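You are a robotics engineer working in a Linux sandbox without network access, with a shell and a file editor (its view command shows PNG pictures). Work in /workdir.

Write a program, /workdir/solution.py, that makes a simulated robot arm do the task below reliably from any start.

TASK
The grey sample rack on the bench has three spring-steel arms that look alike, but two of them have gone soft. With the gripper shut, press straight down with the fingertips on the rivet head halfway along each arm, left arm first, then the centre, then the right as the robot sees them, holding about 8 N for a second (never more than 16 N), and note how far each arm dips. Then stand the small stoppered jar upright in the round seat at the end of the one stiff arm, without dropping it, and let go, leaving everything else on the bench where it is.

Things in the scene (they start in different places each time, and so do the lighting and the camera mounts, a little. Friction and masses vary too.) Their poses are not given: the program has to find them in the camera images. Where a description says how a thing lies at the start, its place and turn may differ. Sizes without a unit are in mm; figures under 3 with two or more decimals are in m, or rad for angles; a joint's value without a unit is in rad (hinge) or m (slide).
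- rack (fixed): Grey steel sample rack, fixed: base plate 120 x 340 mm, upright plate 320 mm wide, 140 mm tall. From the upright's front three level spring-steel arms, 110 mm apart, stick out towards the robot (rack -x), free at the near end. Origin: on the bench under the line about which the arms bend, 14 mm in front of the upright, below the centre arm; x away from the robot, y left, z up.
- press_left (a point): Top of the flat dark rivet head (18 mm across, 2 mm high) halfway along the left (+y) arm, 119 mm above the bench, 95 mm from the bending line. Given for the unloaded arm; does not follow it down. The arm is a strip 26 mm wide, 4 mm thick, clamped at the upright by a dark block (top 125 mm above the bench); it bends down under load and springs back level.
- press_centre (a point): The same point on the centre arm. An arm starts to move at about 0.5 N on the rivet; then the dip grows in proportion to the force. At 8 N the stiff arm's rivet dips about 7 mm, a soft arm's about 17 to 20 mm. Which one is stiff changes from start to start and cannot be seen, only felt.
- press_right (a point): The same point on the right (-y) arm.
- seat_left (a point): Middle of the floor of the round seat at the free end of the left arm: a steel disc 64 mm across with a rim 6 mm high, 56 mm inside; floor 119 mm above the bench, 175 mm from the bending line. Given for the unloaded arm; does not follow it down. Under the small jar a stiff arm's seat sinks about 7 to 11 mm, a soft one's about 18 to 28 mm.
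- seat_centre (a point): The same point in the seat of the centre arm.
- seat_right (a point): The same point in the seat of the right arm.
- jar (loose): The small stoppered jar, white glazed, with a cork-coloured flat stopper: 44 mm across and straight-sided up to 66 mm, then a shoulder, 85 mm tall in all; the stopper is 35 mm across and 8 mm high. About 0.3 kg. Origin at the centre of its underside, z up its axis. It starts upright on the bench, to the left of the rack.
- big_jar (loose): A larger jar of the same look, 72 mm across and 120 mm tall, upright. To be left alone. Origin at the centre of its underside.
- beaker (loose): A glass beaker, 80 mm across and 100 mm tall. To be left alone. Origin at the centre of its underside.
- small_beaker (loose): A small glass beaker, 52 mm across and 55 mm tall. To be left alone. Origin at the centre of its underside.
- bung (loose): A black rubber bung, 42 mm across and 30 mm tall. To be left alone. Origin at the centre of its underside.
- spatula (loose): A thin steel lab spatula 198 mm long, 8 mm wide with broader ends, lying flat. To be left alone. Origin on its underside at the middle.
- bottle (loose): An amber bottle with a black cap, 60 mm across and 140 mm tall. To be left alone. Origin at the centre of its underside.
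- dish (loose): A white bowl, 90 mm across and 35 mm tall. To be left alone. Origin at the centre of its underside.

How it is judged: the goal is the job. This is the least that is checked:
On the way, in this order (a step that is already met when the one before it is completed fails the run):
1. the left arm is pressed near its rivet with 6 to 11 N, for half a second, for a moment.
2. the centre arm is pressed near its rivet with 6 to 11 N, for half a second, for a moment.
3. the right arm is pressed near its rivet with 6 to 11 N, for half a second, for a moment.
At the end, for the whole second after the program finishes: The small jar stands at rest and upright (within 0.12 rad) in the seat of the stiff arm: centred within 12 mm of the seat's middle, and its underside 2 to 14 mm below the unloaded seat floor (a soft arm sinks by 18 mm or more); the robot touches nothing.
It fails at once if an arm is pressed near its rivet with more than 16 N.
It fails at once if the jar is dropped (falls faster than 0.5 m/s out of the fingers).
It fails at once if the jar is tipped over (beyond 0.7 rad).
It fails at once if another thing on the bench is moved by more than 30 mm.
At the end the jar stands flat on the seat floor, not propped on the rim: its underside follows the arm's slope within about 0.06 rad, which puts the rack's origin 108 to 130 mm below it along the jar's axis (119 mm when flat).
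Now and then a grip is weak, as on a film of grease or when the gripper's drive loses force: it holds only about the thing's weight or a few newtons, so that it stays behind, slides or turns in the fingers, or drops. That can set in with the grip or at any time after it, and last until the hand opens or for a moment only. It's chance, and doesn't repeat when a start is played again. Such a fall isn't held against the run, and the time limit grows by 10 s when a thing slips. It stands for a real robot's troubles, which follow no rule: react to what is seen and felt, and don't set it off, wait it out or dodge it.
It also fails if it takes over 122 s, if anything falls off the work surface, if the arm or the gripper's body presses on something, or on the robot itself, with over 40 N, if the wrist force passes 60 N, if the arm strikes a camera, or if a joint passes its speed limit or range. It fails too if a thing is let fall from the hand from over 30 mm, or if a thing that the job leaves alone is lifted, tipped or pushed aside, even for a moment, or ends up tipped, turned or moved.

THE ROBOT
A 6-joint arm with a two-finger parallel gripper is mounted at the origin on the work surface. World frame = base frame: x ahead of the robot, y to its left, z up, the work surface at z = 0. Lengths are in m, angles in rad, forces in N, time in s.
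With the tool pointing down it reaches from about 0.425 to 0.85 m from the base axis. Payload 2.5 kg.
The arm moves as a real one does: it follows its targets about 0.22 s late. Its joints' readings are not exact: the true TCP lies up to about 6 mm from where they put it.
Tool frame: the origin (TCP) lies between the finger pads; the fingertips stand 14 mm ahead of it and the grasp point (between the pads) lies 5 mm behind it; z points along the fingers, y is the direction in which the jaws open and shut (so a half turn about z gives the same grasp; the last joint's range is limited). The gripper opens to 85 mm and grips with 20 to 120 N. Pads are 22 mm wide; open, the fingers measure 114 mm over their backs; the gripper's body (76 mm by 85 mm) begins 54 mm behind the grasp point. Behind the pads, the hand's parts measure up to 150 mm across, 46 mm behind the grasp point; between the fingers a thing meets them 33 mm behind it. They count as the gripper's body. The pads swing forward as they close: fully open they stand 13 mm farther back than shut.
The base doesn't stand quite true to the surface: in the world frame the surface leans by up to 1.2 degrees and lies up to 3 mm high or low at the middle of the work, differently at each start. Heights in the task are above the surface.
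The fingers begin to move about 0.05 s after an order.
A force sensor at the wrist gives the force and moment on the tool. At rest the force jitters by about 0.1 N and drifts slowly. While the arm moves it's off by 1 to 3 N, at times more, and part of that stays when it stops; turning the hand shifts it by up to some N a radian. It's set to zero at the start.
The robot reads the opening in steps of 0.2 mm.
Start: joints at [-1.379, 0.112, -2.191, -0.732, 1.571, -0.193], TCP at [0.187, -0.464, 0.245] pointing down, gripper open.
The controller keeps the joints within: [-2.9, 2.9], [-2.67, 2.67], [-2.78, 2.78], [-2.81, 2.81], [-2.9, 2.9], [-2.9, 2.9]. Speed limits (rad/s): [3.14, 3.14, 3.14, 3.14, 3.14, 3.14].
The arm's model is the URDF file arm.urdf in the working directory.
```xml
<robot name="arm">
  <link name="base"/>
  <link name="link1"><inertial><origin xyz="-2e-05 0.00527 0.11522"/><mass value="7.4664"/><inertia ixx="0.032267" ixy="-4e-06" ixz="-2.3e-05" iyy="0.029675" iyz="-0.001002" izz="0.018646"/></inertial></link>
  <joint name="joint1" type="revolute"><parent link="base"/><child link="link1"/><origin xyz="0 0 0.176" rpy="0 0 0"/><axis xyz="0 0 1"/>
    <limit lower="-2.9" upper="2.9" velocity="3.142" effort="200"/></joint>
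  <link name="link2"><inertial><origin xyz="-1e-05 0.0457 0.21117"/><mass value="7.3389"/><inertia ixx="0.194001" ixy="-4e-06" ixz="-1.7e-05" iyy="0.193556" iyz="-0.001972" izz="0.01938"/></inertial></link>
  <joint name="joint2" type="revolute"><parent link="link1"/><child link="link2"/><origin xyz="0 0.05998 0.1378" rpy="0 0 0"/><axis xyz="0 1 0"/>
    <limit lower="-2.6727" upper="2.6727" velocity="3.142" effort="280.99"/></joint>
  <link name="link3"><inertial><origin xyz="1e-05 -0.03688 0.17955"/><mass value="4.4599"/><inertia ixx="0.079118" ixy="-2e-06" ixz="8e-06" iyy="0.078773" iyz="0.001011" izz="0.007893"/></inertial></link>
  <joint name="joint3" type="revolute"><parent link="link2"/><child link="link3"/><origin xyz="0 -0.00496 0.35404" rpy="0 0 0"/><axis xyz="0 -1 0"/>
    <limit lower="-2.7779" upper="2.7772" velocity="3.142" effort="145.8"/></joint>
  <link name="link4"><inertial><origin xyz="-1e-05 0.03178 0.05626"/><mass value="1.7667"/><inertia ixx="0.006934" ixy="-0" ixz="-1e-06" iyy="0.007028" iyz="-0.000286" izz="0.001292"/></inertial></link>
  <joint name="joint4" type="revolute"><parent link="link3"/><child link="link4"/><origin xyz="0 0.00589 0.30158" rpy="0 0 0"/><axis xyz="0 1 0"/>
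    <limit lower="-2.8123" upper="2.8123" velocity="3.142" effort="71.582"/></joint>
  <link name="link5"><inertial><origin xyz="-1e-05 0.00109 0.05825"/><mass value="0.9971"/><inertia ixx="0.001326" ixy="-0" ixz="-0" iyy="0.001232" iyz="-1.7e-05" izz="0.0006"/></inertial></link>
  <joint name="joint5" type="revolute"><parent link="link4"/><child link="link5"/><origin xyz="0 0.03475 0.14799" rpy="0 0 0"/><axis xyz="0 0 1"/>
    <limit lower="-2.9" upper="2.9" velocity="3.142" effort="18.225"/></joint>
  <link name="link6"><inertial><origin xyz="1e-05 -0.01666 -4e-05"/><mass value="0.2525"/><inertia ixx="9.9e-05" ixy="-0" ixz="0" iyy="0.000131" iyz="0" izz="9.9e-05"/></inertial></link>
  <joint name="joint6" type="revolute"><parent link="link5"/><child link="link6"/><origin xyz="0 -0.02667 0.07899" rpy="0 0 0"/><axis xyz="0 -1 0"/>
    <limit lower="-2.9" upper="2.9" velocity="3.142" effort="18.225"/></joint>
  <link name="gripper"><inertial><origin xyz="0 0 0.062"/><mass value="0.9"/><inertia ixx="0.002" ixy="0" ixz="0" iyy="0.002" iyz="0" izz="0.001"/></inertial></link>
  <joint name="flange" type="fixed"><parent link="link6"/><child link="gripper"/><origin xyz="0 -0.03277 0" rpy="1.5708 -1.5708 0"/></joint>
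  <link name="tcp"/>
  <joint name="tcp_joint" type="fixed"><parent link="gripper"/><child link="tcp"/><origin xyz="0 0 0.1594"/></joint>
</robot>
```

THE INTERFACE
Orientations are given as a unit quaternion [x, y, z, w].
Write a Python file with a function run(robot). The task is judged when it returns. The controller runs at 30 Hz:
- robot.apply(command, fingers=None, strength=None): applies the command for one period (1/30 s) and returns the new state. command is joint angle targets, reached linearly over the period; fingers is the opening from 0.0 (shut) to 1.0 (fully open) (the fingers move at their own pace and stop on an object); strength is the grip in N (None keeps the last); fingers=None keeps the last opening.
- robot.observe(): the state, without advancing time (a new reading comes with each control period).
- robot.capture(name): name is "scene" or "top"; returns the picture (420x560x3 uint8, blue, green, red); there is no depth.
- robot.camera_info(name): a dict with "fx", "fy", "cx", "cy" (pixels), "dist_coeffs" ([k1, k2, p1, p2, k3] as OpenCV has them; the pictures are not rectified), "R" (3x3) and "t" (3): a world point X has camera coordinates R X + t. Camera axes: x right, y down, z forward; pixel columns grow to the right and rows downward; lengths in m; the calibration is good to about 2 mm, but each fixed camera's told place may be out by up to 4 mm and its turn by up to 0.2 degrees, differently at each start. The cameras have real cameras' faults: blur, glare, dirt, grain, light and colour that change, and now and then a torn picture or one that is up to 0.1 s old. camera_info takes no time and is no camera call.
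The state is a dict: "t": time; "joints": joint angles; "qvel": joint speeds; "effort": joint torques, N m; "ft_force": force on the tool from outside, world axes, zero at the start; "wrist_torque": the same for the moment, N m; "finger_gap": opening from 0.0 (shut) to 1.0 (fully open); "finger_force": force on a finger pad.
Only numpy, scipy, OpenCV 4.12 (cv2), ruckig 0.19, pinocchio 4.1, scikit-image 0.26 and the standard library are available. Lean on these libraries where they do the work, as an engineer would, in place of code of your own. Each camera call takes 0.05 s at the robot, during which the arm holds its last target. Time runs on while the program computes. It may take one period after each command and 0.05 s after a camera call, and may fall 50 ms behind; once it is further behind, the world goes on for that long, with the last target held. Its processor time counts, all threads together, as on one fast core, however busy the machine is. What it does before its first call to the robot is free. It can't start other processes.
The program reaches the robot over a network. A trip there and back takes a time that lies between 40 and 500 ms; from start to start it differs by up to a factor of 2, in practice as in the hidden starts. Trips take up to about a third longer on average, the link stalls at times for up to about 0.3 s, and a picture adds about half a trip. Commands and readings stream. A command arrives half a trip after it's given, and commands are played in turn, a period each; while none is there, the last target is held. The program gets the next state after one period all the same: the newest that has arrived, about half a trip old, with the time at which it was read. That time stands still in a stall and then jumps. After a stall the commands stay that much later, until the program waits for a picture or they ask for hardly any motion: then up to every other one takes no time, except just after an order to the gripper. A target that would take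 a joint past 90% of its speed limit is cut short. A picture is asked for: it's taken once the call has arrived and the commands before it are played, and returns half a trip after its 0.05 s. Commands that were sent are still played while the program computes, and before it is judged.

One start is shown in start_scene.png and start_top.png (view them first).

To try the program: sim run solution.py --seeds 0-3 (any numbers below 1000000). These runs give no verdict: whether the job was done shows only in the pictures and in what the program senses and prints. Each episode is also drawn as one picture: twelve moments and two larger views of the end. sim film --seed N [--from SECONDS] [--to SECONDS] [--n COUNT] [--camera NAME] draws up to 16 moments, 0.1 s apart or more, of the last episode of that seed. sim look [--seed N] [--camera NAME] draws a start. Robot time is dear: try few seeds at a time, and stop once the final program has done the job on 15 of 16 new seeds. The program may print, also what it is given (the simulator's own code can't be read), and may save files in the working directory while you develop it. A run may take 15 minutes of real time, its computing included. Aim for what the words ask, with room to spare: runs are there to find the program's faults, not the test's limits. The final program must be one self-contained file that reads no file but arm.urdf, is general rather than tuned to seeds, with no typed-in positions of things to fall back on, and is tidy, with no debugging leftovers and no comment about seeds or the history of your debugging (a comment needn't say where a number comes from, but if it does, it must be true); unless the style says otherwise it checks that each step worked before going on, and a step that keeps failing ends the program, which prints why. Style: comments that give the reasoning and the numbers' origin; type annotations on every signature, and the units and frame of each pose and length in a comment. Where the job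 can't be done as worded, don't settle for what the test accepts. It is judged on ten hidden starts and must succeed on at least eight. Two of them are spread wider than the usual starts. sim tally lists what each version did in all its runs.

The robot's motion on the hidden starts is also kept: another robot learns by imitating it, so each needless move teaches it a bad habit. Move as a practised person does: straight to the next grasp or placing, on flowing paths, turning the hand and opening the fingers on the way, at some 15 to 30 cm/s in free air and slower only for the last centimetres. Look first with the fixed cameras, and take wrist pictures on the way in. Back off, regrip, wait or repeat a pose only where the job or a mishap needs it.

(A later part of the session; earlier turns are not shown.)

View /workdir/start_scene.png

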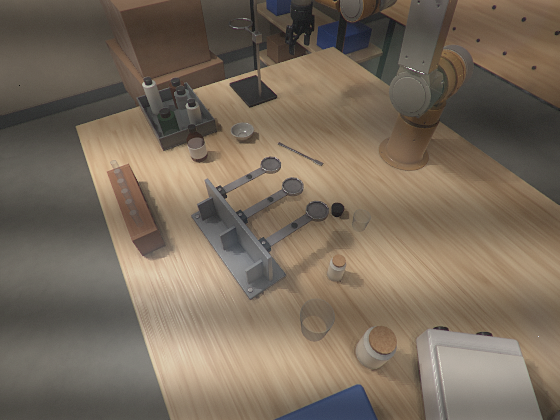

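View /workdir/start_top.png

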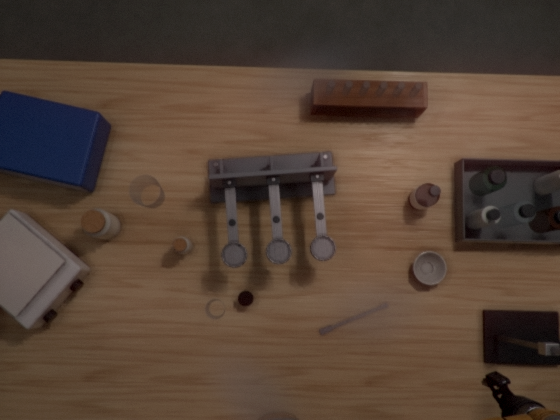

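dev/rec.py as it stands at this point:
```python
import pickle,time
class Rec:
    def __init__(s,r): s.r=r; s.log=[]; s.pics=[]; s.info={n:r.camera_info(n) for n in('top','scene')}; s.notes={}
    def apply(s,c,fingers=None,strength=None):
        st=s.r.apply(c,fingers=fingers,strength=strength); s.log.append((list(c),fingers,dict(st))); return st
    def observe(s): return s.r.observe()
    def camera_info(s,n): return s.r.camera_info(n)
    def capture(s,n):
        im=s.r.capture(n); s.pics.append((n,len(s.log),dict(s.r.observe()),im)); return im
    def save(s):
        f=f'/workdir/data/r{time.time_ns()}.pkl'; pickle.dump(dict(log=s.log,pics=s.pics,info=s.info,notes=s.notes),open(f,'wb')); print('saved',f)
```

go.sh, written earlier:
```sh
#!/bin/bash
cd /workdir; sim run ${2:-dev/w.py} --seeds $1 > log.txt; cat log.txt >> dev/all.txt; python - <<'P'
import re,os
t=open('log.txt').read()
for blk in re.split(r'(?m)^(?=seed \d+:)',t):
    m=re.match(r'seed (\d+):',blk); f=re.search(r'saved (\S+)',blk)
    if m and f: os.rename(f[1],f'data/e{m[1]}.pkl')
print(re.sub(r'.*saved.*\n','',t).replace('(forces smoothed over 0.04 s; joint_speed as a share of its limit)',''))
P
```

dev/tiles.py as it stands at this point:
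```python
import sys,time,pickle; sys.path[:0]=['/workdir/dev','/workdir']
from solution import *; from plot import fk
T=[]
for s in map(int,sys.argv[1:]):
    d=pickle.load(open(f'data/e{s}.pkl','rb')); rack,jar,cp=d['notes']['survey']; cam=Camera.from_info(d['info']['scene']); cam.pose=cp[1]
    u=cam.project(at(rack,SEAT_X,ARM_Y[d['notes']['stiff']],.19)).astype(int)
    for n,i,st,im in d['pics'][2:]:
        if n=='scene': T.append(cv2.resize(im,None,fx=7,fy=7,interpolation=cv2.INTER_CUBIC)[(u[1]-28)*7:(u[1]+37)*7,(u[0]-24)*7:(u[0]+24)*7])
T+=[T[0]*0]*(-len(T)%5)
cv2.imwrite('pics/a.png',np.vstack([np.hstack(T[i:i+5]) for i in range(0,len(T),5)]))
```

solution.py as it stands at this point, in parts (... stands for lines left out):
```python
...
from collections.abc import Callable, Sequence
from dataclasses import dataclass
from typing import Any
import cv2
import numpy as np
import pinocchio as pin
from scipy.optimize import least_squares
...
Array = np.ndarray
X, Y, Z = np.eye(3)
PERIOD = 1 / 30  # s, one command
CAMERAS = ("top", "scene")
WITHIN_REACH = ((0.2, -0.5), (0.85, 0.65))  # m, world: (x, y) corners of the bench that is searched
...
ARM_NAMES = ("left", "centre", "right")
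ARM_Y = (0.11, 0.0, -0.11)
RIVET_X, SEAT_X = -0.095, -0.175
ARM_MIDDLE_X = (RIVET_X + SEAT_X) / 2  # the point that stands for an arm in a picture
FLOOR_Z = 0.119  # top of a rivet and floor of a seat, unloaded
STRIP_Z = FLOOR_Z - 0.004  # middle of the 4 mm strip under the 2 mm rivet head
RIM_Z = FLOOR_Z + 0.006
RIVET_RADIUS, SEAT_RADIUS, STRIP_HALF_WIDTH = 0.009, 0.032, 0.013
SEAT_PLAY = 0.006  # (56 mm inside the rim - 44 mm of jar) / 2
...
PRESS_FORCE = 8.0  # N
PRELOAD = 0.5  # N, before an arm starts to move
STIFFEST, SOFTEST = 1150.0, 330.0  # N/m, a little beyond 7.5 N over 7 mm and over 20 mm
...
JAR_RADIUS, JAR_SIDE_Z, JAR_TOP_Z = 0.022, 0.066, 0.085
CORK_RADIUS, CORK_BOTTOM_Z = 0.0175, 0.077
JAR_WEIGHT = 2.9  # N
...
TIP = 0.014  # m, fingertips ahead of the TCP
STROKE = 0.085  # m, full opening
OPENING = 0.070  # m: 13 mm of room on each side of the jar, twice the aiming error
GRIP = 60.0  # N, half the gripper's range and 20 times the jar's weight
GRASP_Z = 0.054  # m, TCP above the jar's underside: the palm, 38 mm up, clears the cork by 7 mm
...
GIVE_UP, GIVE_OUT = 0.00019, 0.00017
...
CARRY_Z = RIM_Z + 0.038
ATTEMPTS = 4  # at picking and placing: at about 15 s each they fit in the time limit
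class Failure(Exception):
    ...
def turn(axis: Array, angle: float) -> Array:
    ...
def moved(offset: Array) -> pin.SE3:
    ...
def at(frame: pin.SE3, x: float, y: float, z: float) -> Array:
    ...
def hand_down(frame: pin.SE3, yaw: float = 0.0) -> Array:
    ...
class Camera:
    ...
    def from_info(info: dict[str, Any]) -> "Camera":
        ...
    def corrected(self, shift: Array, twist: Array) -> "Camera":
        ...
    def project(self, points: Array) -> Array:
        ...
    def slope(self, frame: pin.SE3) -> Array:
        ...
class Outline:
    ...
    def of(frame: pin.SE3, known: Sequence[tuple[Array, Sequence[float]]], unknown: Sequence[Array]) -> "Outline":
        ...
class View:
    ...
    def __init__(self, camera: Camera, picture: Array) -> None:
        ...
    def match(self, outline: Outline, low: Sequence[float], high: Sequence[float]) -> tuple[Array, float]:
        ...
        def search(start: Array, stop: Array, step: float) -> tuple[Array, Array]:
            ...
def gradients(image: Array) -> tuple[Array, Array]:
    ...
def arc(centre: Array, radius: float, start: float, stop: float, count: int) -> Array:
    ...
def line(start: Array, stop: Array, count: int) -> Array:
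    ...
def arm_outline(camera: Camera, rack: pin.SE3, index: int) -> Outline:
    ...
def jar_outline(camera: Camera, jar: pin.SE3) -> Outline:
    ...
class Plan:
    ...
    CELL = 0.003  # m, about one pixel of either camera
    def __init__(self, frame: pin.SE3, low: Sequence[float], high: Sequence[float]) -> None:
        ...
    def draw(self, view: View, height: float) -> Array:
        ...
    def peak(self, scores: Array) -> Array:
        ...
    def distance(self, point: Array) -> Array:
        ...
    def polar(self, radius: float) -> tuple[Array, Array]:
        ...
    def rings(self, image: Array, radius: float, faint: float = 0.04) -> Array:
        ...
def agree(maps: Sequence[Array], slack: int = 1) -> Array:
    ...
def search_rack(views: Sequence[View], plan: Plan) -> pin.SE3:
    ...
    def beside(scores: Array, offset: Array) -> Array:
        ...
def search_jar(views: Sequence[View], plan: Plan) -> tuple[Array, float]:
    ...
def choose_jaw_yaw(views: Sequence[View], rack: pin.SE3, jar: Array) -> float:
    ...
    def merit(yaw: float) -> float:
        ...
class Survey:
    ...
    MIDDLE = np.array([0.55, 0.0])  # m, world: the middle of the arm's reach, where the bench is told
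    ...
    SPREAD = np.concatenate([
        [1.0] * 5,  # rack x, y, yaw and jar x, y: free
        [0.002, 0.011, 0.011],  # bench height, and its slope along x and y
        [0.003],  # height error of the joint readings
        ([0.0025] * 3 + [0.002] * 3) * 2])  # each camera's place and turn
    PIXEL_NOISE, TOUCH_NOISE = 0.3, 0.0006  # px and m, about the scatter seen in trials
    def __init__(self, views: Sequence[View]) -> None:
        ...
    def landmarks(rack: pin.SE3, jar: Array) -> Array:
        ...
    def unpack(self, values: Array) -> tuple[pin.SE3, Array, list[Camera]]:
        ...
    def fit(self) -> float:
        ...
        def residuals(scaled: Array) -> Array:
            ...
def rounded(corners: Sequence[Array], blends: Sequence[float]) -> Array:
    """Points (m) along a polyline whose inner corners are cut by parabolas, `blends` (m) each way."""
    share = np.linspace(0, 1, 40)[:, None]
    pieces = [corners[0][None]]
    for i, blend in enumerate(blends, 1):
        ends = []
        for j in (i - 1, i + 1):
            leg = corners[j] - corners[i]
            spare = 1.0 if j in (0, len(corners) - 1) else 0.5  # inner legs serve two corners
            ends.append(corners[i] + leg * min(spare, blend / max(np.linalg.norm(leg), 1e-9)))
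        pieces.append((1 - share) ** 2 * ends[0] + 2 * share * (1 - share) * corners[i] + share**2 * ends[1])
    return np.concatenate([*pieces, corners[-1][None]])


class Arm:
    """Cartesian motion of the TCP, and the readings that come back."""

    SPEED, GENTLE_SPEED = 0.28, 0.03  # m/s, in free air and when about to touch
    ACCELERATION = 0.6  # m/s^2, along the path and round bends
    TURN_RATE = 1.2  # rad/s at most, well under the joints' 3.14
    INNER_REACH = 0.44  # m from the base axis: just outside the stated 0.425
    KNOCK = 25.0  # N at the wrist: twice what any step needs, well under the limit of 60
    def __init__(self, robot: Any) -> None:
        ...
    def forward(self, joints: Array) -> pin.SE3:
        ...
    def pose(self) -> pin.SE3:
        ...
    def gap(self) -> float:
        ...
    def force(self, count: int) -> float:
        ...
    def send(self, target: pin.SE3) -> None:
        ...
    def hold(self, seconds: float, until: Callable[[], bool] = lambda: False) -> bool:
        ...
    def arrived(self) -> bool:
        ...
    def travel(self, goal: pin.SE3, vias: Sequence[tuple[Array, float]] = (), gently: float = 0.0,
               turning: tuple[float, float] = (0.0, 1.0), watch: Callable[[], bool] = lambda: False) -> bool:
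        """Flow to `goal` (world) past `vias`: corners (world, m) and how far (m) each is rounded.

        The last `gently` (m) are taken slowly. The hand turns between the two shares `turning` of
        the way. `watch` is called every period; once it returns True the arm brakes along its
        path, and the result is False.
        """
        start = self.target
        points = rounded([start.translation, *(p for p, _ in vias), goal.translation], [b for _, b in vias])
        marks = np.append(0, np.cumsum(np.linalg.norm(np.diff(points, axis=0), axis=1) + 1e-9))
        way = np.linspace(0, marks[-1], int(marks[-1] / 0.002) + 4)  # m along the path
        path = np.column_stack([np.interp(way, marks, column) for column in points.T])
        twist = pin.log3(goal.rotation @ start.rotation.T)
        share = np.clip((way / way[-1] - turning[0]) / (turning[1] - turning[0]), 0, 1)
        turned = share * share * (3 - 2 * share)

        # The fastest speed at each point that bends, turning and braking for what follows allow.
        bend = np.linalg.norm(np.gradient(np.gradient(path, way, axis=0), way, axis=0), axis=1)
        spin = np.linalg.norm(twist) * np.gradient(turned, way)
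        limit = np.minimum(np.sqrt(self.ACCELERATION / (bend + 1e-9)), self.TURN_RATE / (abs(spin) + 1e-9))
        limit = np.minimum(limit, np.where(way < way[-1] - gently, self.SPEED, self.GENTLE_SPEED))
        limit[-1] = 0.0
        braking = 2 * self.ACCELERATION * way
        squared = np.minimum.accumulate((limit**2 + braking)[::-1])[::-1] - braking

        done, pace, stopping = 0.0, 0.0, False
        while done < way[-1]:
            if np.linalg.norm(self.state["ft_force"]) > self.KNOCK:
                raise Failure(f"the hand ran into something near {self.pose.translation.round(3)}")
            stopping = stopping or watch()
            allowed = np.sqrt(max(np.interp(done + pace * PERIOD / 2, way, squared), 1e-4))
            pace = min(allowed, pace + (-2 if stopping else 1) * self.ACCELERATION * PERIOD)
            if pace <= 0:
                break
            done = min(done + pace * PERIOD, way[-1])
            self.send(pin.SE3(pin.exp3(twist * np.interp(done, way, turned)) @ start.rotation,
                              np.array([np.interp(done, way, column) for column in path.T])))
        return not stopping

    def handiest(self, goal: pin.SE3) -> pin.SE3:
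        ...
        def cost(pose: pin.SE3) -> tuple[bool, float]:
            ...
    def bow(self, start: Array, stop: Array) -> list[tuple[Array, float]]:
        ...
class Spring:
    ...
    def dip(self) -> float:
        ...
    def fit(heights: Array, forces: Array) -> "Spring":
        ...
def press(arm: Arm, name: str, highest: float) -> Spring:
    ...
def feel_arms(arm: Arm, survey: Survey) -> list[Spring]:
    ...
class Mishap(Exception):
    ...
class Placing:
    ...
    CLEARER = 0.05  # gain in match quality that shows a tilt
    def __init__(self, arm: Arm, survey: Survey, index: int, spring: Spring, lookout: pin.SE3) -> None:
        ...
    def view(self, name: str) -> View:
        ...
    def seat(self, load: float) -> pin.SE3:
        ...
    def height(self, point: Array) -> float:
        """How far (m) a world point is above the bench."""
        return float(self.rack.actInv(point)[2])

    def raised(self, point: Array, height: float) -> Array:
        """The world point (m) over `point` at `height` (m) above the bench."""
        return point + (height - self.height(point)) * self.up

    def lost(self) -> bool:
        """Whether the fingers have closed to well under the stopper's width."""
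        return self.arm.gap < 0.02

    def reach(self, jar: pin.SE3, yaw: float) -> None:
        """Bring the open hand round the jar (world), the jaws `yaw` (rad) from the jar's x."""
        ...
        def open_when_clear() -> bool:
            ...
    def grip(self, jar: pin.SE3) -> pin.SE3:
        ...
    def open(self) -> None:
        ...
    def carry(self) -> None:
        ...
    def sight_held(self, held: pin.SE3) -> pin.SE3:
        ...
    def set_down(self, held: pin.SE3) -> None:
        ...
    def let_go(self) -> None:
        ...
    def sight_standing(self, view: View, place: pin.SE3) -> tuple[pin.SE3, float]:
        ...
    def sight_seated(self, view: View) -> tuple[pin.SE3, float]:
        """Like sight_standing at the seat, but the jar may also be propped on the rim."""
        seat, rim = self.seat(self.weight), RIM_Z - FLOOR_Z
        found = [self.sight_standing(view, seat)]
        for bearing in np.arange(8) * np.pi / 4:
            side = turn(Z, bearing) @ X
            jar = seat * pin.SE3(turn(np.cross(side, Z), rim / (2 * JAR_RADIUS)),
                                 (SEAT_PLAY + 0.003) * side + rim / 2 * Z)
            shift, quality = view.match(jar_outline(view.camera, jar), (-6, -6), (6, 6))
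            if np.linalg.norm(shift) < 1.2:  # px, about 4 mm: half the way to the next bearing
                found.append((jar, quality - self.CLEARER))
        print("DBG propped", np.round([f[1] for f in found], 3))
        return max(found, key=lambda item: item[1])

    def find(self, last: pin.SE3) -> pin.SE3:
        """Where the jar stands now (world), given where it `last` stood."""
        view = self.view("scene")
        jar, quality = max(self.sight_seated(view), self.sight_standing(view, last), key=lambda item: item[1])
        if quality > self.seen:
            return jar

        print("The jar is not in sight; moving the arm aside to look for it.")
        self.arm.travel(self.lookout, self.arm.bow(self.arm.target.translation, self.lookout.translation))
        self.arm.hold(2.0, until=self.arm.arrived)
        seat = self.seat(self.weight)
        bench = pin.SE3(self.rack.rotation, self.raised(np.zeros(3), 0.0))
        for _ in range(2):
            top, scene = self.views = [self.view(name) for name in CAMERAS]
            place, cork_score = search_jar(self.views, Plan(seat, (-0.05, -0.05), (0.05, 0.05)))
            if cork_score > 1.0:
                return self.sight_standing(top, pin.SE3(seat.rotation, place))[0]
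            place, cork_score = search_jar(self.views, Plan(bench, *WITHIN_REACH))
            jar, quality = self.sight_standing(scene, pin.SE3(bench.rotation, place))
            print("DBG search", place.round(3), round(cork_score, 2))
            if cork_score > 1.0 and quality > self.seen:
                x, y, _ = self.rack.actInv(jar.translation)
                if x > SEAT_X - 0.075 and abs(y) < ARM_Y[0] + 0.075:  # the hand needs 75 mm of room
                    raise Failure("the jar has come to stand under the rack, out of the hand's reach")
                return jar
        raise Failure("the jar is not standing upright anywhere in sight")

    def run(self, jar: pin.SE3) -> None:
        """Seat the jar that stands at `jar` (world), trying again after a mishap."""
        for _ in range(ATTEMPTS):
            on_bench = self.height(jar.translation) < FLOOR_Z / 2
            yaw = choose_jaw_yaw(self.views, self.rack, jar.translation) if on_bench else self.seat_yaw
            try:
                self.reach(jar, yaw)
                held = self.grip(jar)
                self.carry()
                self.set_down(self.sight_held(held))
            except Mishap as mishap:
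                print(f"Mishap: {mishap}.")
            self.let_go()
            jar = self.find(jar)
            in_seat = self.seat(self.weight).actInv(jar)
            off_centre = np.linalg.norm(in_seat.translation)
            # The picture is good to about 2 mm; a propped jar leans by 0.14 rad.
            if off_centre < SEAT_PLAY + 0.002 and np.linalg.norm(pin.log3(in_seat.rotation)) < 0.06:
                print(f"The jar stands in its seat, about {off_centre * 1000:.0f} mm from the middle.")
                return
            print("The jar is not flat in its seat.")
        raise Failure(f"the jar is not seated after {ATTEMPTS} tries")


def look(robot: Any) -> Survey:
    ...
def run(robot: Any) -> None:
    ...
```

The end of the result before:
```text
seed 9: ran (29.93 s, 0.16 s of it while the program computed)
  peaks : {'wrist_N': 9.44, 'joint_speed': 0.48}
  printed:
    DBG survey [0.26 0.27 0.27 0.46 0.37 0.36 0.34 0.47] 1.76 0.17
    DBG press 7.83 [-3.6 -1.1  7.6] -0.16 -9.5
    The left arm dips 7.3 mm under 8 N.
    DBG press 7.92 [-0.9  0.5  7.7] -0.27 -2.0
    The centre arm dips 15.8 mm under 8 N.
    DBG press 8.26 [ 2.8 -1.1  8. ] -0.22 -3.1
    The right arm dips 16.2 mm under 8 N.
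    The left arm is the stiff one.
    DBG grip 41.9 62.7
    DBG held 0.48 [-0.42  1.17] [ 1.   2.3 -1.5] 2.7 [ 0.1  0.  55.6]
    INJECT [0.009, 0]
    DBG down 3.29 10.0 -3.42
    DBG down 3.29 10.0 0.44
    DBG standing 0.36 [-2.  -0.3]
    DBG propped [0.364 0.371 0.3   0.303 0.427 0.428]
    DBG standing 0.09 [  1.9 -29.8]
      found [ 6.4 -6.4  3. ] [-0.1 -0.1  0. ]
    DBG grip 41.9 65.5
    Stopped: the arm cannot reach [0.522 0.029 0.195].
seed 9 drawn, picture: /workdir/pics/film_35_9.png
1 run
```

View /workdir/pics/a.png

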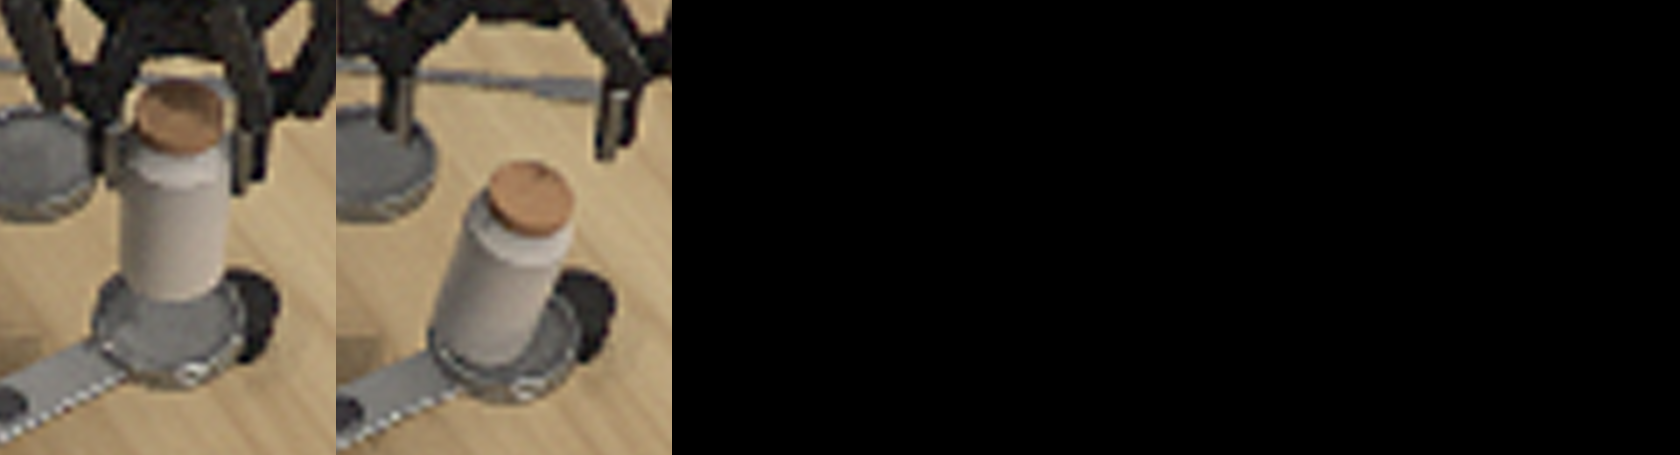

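```bash
cd /workdir; python - <<'E'
s=open('solution.py').read()
def rep(a,b):
    global s
    assert s.count(a)==1,a
    s=s.replace(a,b)
rep('''    TURN_RATE = 1.2  # rad/s at most, well under the joints' 3.14
''','''    # rad/s about world x, y, z. Tilting swings the whole forearm; turning takes the last joint only.
    TURN_RATES = np.array([0.3, 0.3, 1.2])
''')
rep('''        spin = np.linalg.norm(twist) * np.gradient(turned, way)
        limit = np.minimum(np.sqrt(self.ACCELERATION / (bend + 1e-9)), self.TURN_RATE / (abs(spin) + 1e-9))
''','''        turning_time = np.linalg.norm(twist / self.TURN_RATES) * np.gradient(turned, way)  # s/m
        limit = np.minimum(np.sqrt(self.ACCELERATION / (bend + 1e-9)), 1 / (turning_time + 1e-9))
''')
rep("np.arange(8) * np.pi / 4","np.arange(12) * np.pi / 6")
rep("< 1.2:  # px, about 4 mm: half the way to the next bearing","< 1.2:  # px, about 4 mm")
open('solution.py','w').write(s)
E
python - <<'E'
import pickle,numpy as np
d=pickle.load(open('/workdir/data/e9.pkl','rb')); Q=np.array([l[0] for l in d['log']]); print((np.diff(Q,axis=0)*30)[-8:].round(2))
E
dev/go.sh 9 dev/prop.py;python dev/tiles.py 9
```

View /workdir/pics/a.png

```text
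[[ 0.   -0.07  0.01  0.08 -0.    0.  ]
 [ 0.   -0.15  0.02  0.17 -0.    0.  ]
 [ 0.   -0.22  0.03  0.25 -0.    0.  ]
 [ 0.   -0.3   0.04  0.33 -0.    0.  ]
 [ 0.   -0.37  0.05  0.42 -0.    0.  ]
 [ 0.   -0.44  0.07  0.51 -0.    0.  ]
 [ 0.   -0.51  0.09  0.61  0.    0.  ]
 [-0.07 -0.83  0.4   1.62  0.17 -0.05]]
seed 9: ran (56.46 s, 0.25 s of it while the program computed)
  peaks : {'wrist_N': 10.21, 'joint_speed': 0.4}
  printed:
    DBG survey [0.26 0.27 0.27 0.46 0.37 0.36 0.34 0.47] 1.76 0.17
    DBG press 7.83 [-3.6 -1.1  7.6] -0.16 -9.5
    The left arm dips 7.3 mm under 8 N.
    DBG press 7.92 [-0.9  0.5  7.7] -0.27 -2.0
    The centre arm dips 15.8 mm under 8 N.
    DBG press 8.26 [ 2.8 -1.1  8. ] -0.22 -3.1
    The right arm dips 16.2 mm under 8 N.
    The left arm is the stiff one.
    DBG grip 41.9 62.7
    DBG held 0.48 [-0.42  0.42] [ 1.1  0.8 -0.6] 0.4 [ 0.1  0.  55.6]
    INJECT [0.009, 0]
    DBG down 3.34 10.2 -2.43
    DBG down 3.34 10.2 -0.11
    DBG standing 0.39 [-2.6 -3.4]
    DBG propped [0.394 0.402 0.36  0.302 0.304 0.283 0.348 0.413 0.437 0.446]
    DBG standing 0.08 [  1.9 -29.8]
      found [ 7.8 -4.5  3. ] [-0.07 -0.12  0.  ]
    DBG grip 41.9 64.7
    DBG held 0.5 [-0.5   0.42] [ 1.3  0.8 -0.6] 0.5 [ 0.3  0.  54.5]
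    INJECT [0, 0.009]
    DBG down 3.16 9.6 -2.48
    DBG down 3.16 9.6 0.15
    DBG standing 0.45 [-1.9  4.5]
    DBG propped [0.448 0.335]
    DBG standing 0.37 [1.8 6.3]
      found [-1.9  4.5 -0. ] [ 0. -0.  0.]
    DBG grip 41.9 65.6
    DBG held 0.5 [-0.42  0.25] [ 1.1  0.5 -0.3] 0.2 [ 0.   0.  54.6]
    INJECT [-0.009, 0]
    DBG down 3.25 9.9 -1.09
    DBG standing 0.3 [ 3.1 -1. ]
    DBG propped [0.302 0.296 0.349 0.374 0.382 0.295 0.276 0.244]
    DBG standing 0.3 [ 5.3 -5.3]
      found [-9.  0.  3.] [0.   0.14 0.  ]
    DBG grip 42.1 62.9
    DBG held 0.51 [-0.5   0.42] [ 1.3  0.8 -0.6] 0.5 [ 0.2  0.  54.6]
    INJECT [0, -0.009]
    DBG down 3.56 10.7 -0.1
    DBG standing 0.48 [-2.2 -3.7]
    DBG propped [0.478 0.355 0.373 0.373 0.345 0.334 0.34  0.357 0.398 0.378 0.337 0.33
     0.312]
    DBG standing 0.4 [ 0.1 -1.6]
      found [-2.2 -3.7 -0. ] [ 0. -0.  0.]
    DBG grip 41.9 65.8
    DBG held 0.49 [-0.33  0.58] [ 0.8  1.2 -0.8] 0.7 [ 0.2  0.  54.6]
    DBG down 3.45 10.6 0.82
    DBG standing 0.46 [-1.5 -1.4]
    DBG propped [0.462 0.362 0.38  0.361 0.345 0.344 0.36  0.41  0.411 0.355 0.327 0.328]
    DBG standing 0.46 [0.7 2.3]
    The jar stands in its seat, about 2 mm from the middle.
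seed 9 drawn, picture: /workdir/pics/film_36_9.png
1 run
```

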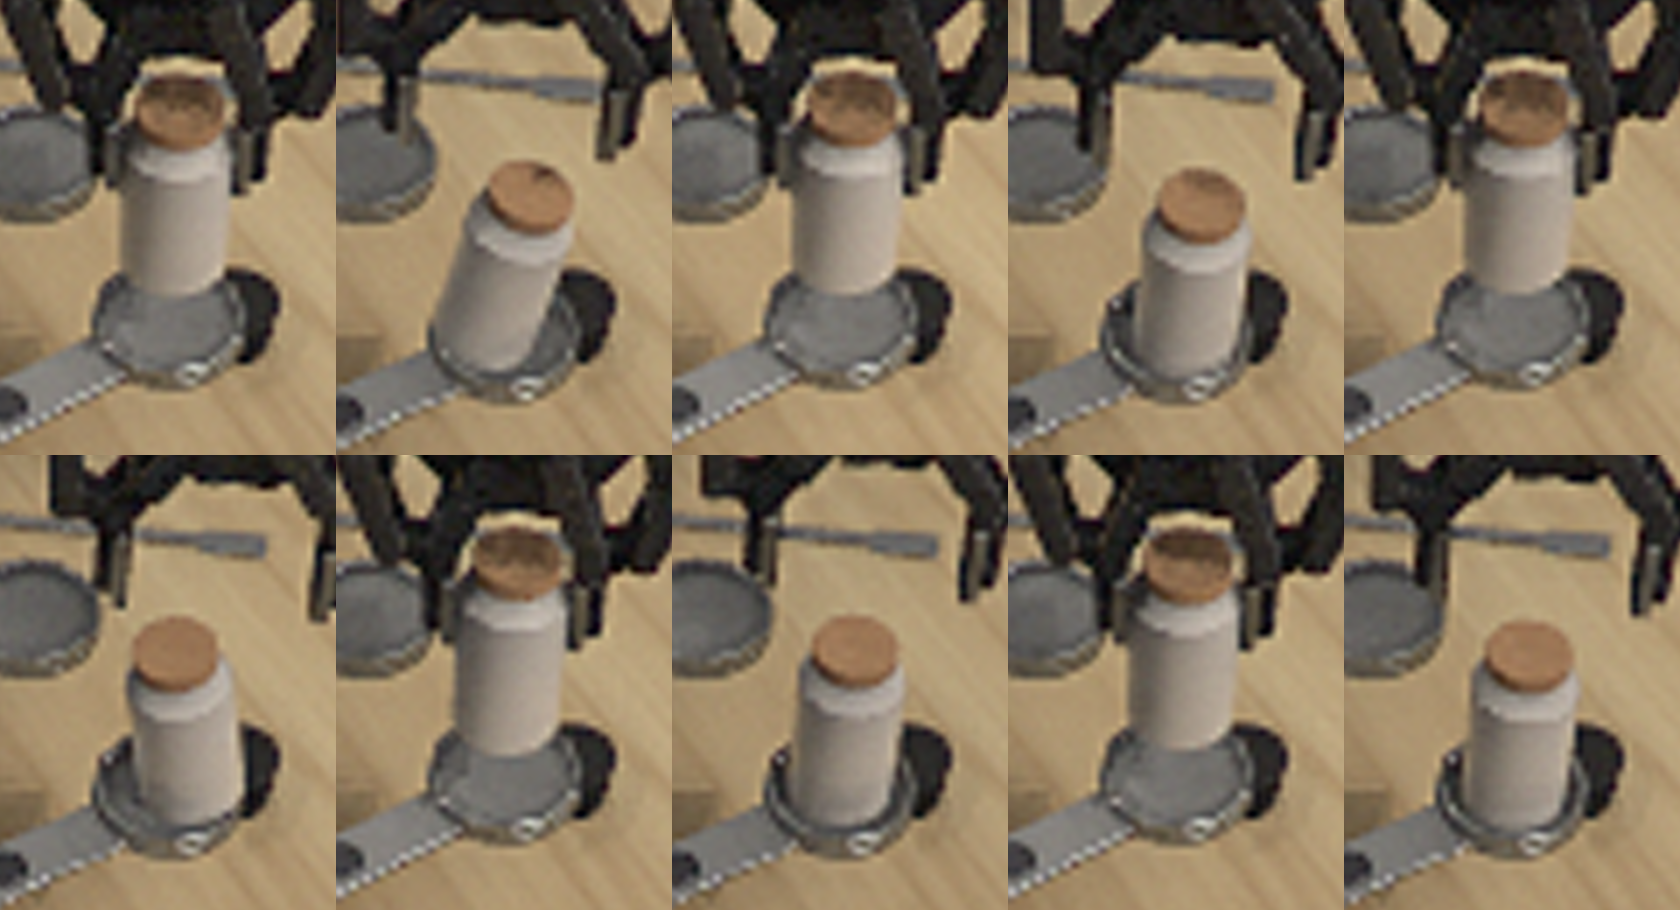

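```bash
cd /workdir; python - <<'E'
s=open('solution.py').read()
def rep(a,b):
    global s
    assert s.count(a)==1,a
    s=s.replace(a,b)
rep('''        jar, quality = max(self.sight_seated(view), self.sight_standing(view, last), key=lambda item: item[1])
''','''        found = [self.sight_seated(view)]
        if self.on_bench(last):
            found.append(self.sight_standing(view, last))
        jar, quality = max(found, key=lambda item: item[1])
''')
rep('''            on_bench = self.height(jar.translation) < FLOOR_Z / 2
''','')
rep("if on_bench else","if self.on_bench(jar) else")
rep('''    def lost(self)''','''    def on_bench(self, jar: pin.SE3) -> bool:
        """Whether the jar (world) stands on the bench rather than up in the seat."""
        return self.height(jar.translation) < FLOOR_Z / 2

    def lost(self)''')
open('solution.py','w').write(s)
E
cat > dev/slip.py <<'E'
import sys; sys.path[:0]=['/workdir/dev','/workdir']
from rec import Rec
import solution as S, numpy as np, pinocchio as pin
PLAN=eval(open('/workdir/dev/plan.txt').read())
class Faulty(Rec):
    n=None; span=(0,0)
    def apply(s,c,fingers=None,strength=None):
        if s.n is not None:
            s.n+=1
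            if s.span[0]<=s.n<s.span[1]: fingers=s.span[2]
        return super().apply(c,fingers,strength)
def run(robot):
    r=Faulty(robot); carry,find=S.Placing.carry,S.Placing.find; plan=list(PLAN); st={}
    def c(P):
        f=plan.pop(0) if plan else (0,0,0,0); r.n=0; r.span=f; st['blind']=f[3]; print('INJECT',f); carry(P)
    def fd(P,last): return find(P,last*S.moved(np.array([.1,0,0])) if st.get('blind') else last)
    S.Placing.carry,S.Placing.find=c,fd
    try: S.run(r)
    finally: S.Placing.carry,S.Placing.find=carry,find; r.save()
E
echo "[(0,18,.56,0),(0,18,.56,1),(40,41,.6,0)]" > dev/plan.txt; dev/go.sh 10 dev/slip.py; python dev/plot.py data/e10.pkl 15; cp pics/a.png pics/b.png; echo "[(40,42,.54,0)]" > dev/plan.txt; dev/go.sh 12 dev/slip.py; python dev/tiles.py 10 12
```

View /workdir/pics/b.png

View /workdir/pics/a.png

```text
seed 10: ran (43.15 s, 0.43 s of it while the program computed)
  peaks : {'wrist_N': 9.72, 'joint_speed': 0.31}
  printed:
    DBG survey [0.25 0.26 0.27 0.48 0.38 0.37 0.32 0.45] 1.64 0.29
    DBG press 7.94 [-2.7  1.   8. ] 0.07 -7.2
    The left arm dips 7.1 mm under 8 N.
    DBG press 8.5 [2.  1.9 8.8] 0.27 -3.2
    The centre arm dips 15.5 mm under 8 N.
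    DBG press 7.81 [4.7 0.5 8. ] 0.17 -2.9
    The right arm dips 17.7 mm under 8 N.
    The left arm is the stiff one.
    DBG grip 42.1 64.2
    INJECT (0, 18, 0.56, 0)
    Mishap: the jar left the fingers on the way.
    DBG standing 0.09 [13.2 22.8]
    DBG propped [0.093]
    DBG standing 0.49 [2.  0.5]
    The jar is not flat in its seat.
    DBG grip 42.1 63.2
    INJECT (0, 18, 0.56, 1)
    Mishap: the jar left the fingers on the way.
    DBG standing 0.11 [12.7 23.1]
    DBG propped [0.113 0.073]
    DBG standing 0.14 [-21.4  -4.7]
    The jar is not in sight; moving the arm aside to look for it.
    DBG standing 0.51 [-2.9 -0.5]
    DBG search [0.471 0.212 0.003] 1.65
    The jar is not flat in its seat.
    DBG grip 42.1 63.8
    INJECT (40, 41, 0.6, 0)
    DBG held 0.36 [0.34 3.33] [-1.3  6.6 -4.6] 22.3 [ 0.9  0.  55.5]
    DBG held 0.36 [0.34 3.33] [ -1.4   0.1 -13.7] 0.6 [ 0.9  0.  55.5]
    DBG down 3.56 10.3 0.58
    DBG standing 0.4 [-2.5 -1.4]
    DBG propped [0.397 0.338 0.318 0.317 0.332 0.373 0.377 0.322 0.299]
    DBG standing 0.07 [-16.1 -15.9]
    The jar stands in its seat, about 3 mm from the middle.
seed 10 drawn, picture: /workdir/pics/film_37_10.png
1 run

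seed 12: ran (29.89 s, 0.29 s of it while the program computed)
  peaks : {'wrist_N': 9.28, 'joint_speed': 0.38}
  printed:
    DBG survey [0.28 0.28 0.29 0.49 0.38 0.36 0.37 0.48] 1.73 0.08
    DBG press 7.87 [-2.6  0.2  8.1] 0.14 -6.3
    The left arm dips 7.3 mm under 8 N.
    DBG press 8.23 [2.8 1.4 8.4] 0.19 -2.5
    The centre arm dips 17.9 mm under 8 N.
    DBG press 7.81 [ 2.9 -0.2  8.1] 0.29 -3.3
    The right arm dips 15.8 mm under 8 N.
    The left arm is the stiff one.
    DBG grip 41.9 65.7
    INJECT (40, 42, 0.54, 0)
    Mishap: the jar left the fingers on the way.
    DBG standing 0.12 [15.6 10.4]
    DBG propped [0.123]
    DBG standing 0.09 [19.6 -2.5]
    The jar is not in sight; moving the arm aside to look for it.
    DBG standing 0.1 [-6.6 -4.1]
    DBG search [0.366 0.042 0.002] 0.94
    DBG standing 0.12 [-5.9 -3.2]
    DBG search [0.366 0.042 0.002] 0.94
    Stopped: the jar is not standing upright anywhere in sight.
seed 12 drawn, picture: /workdir/pics/film_38_12.png
1 run
```

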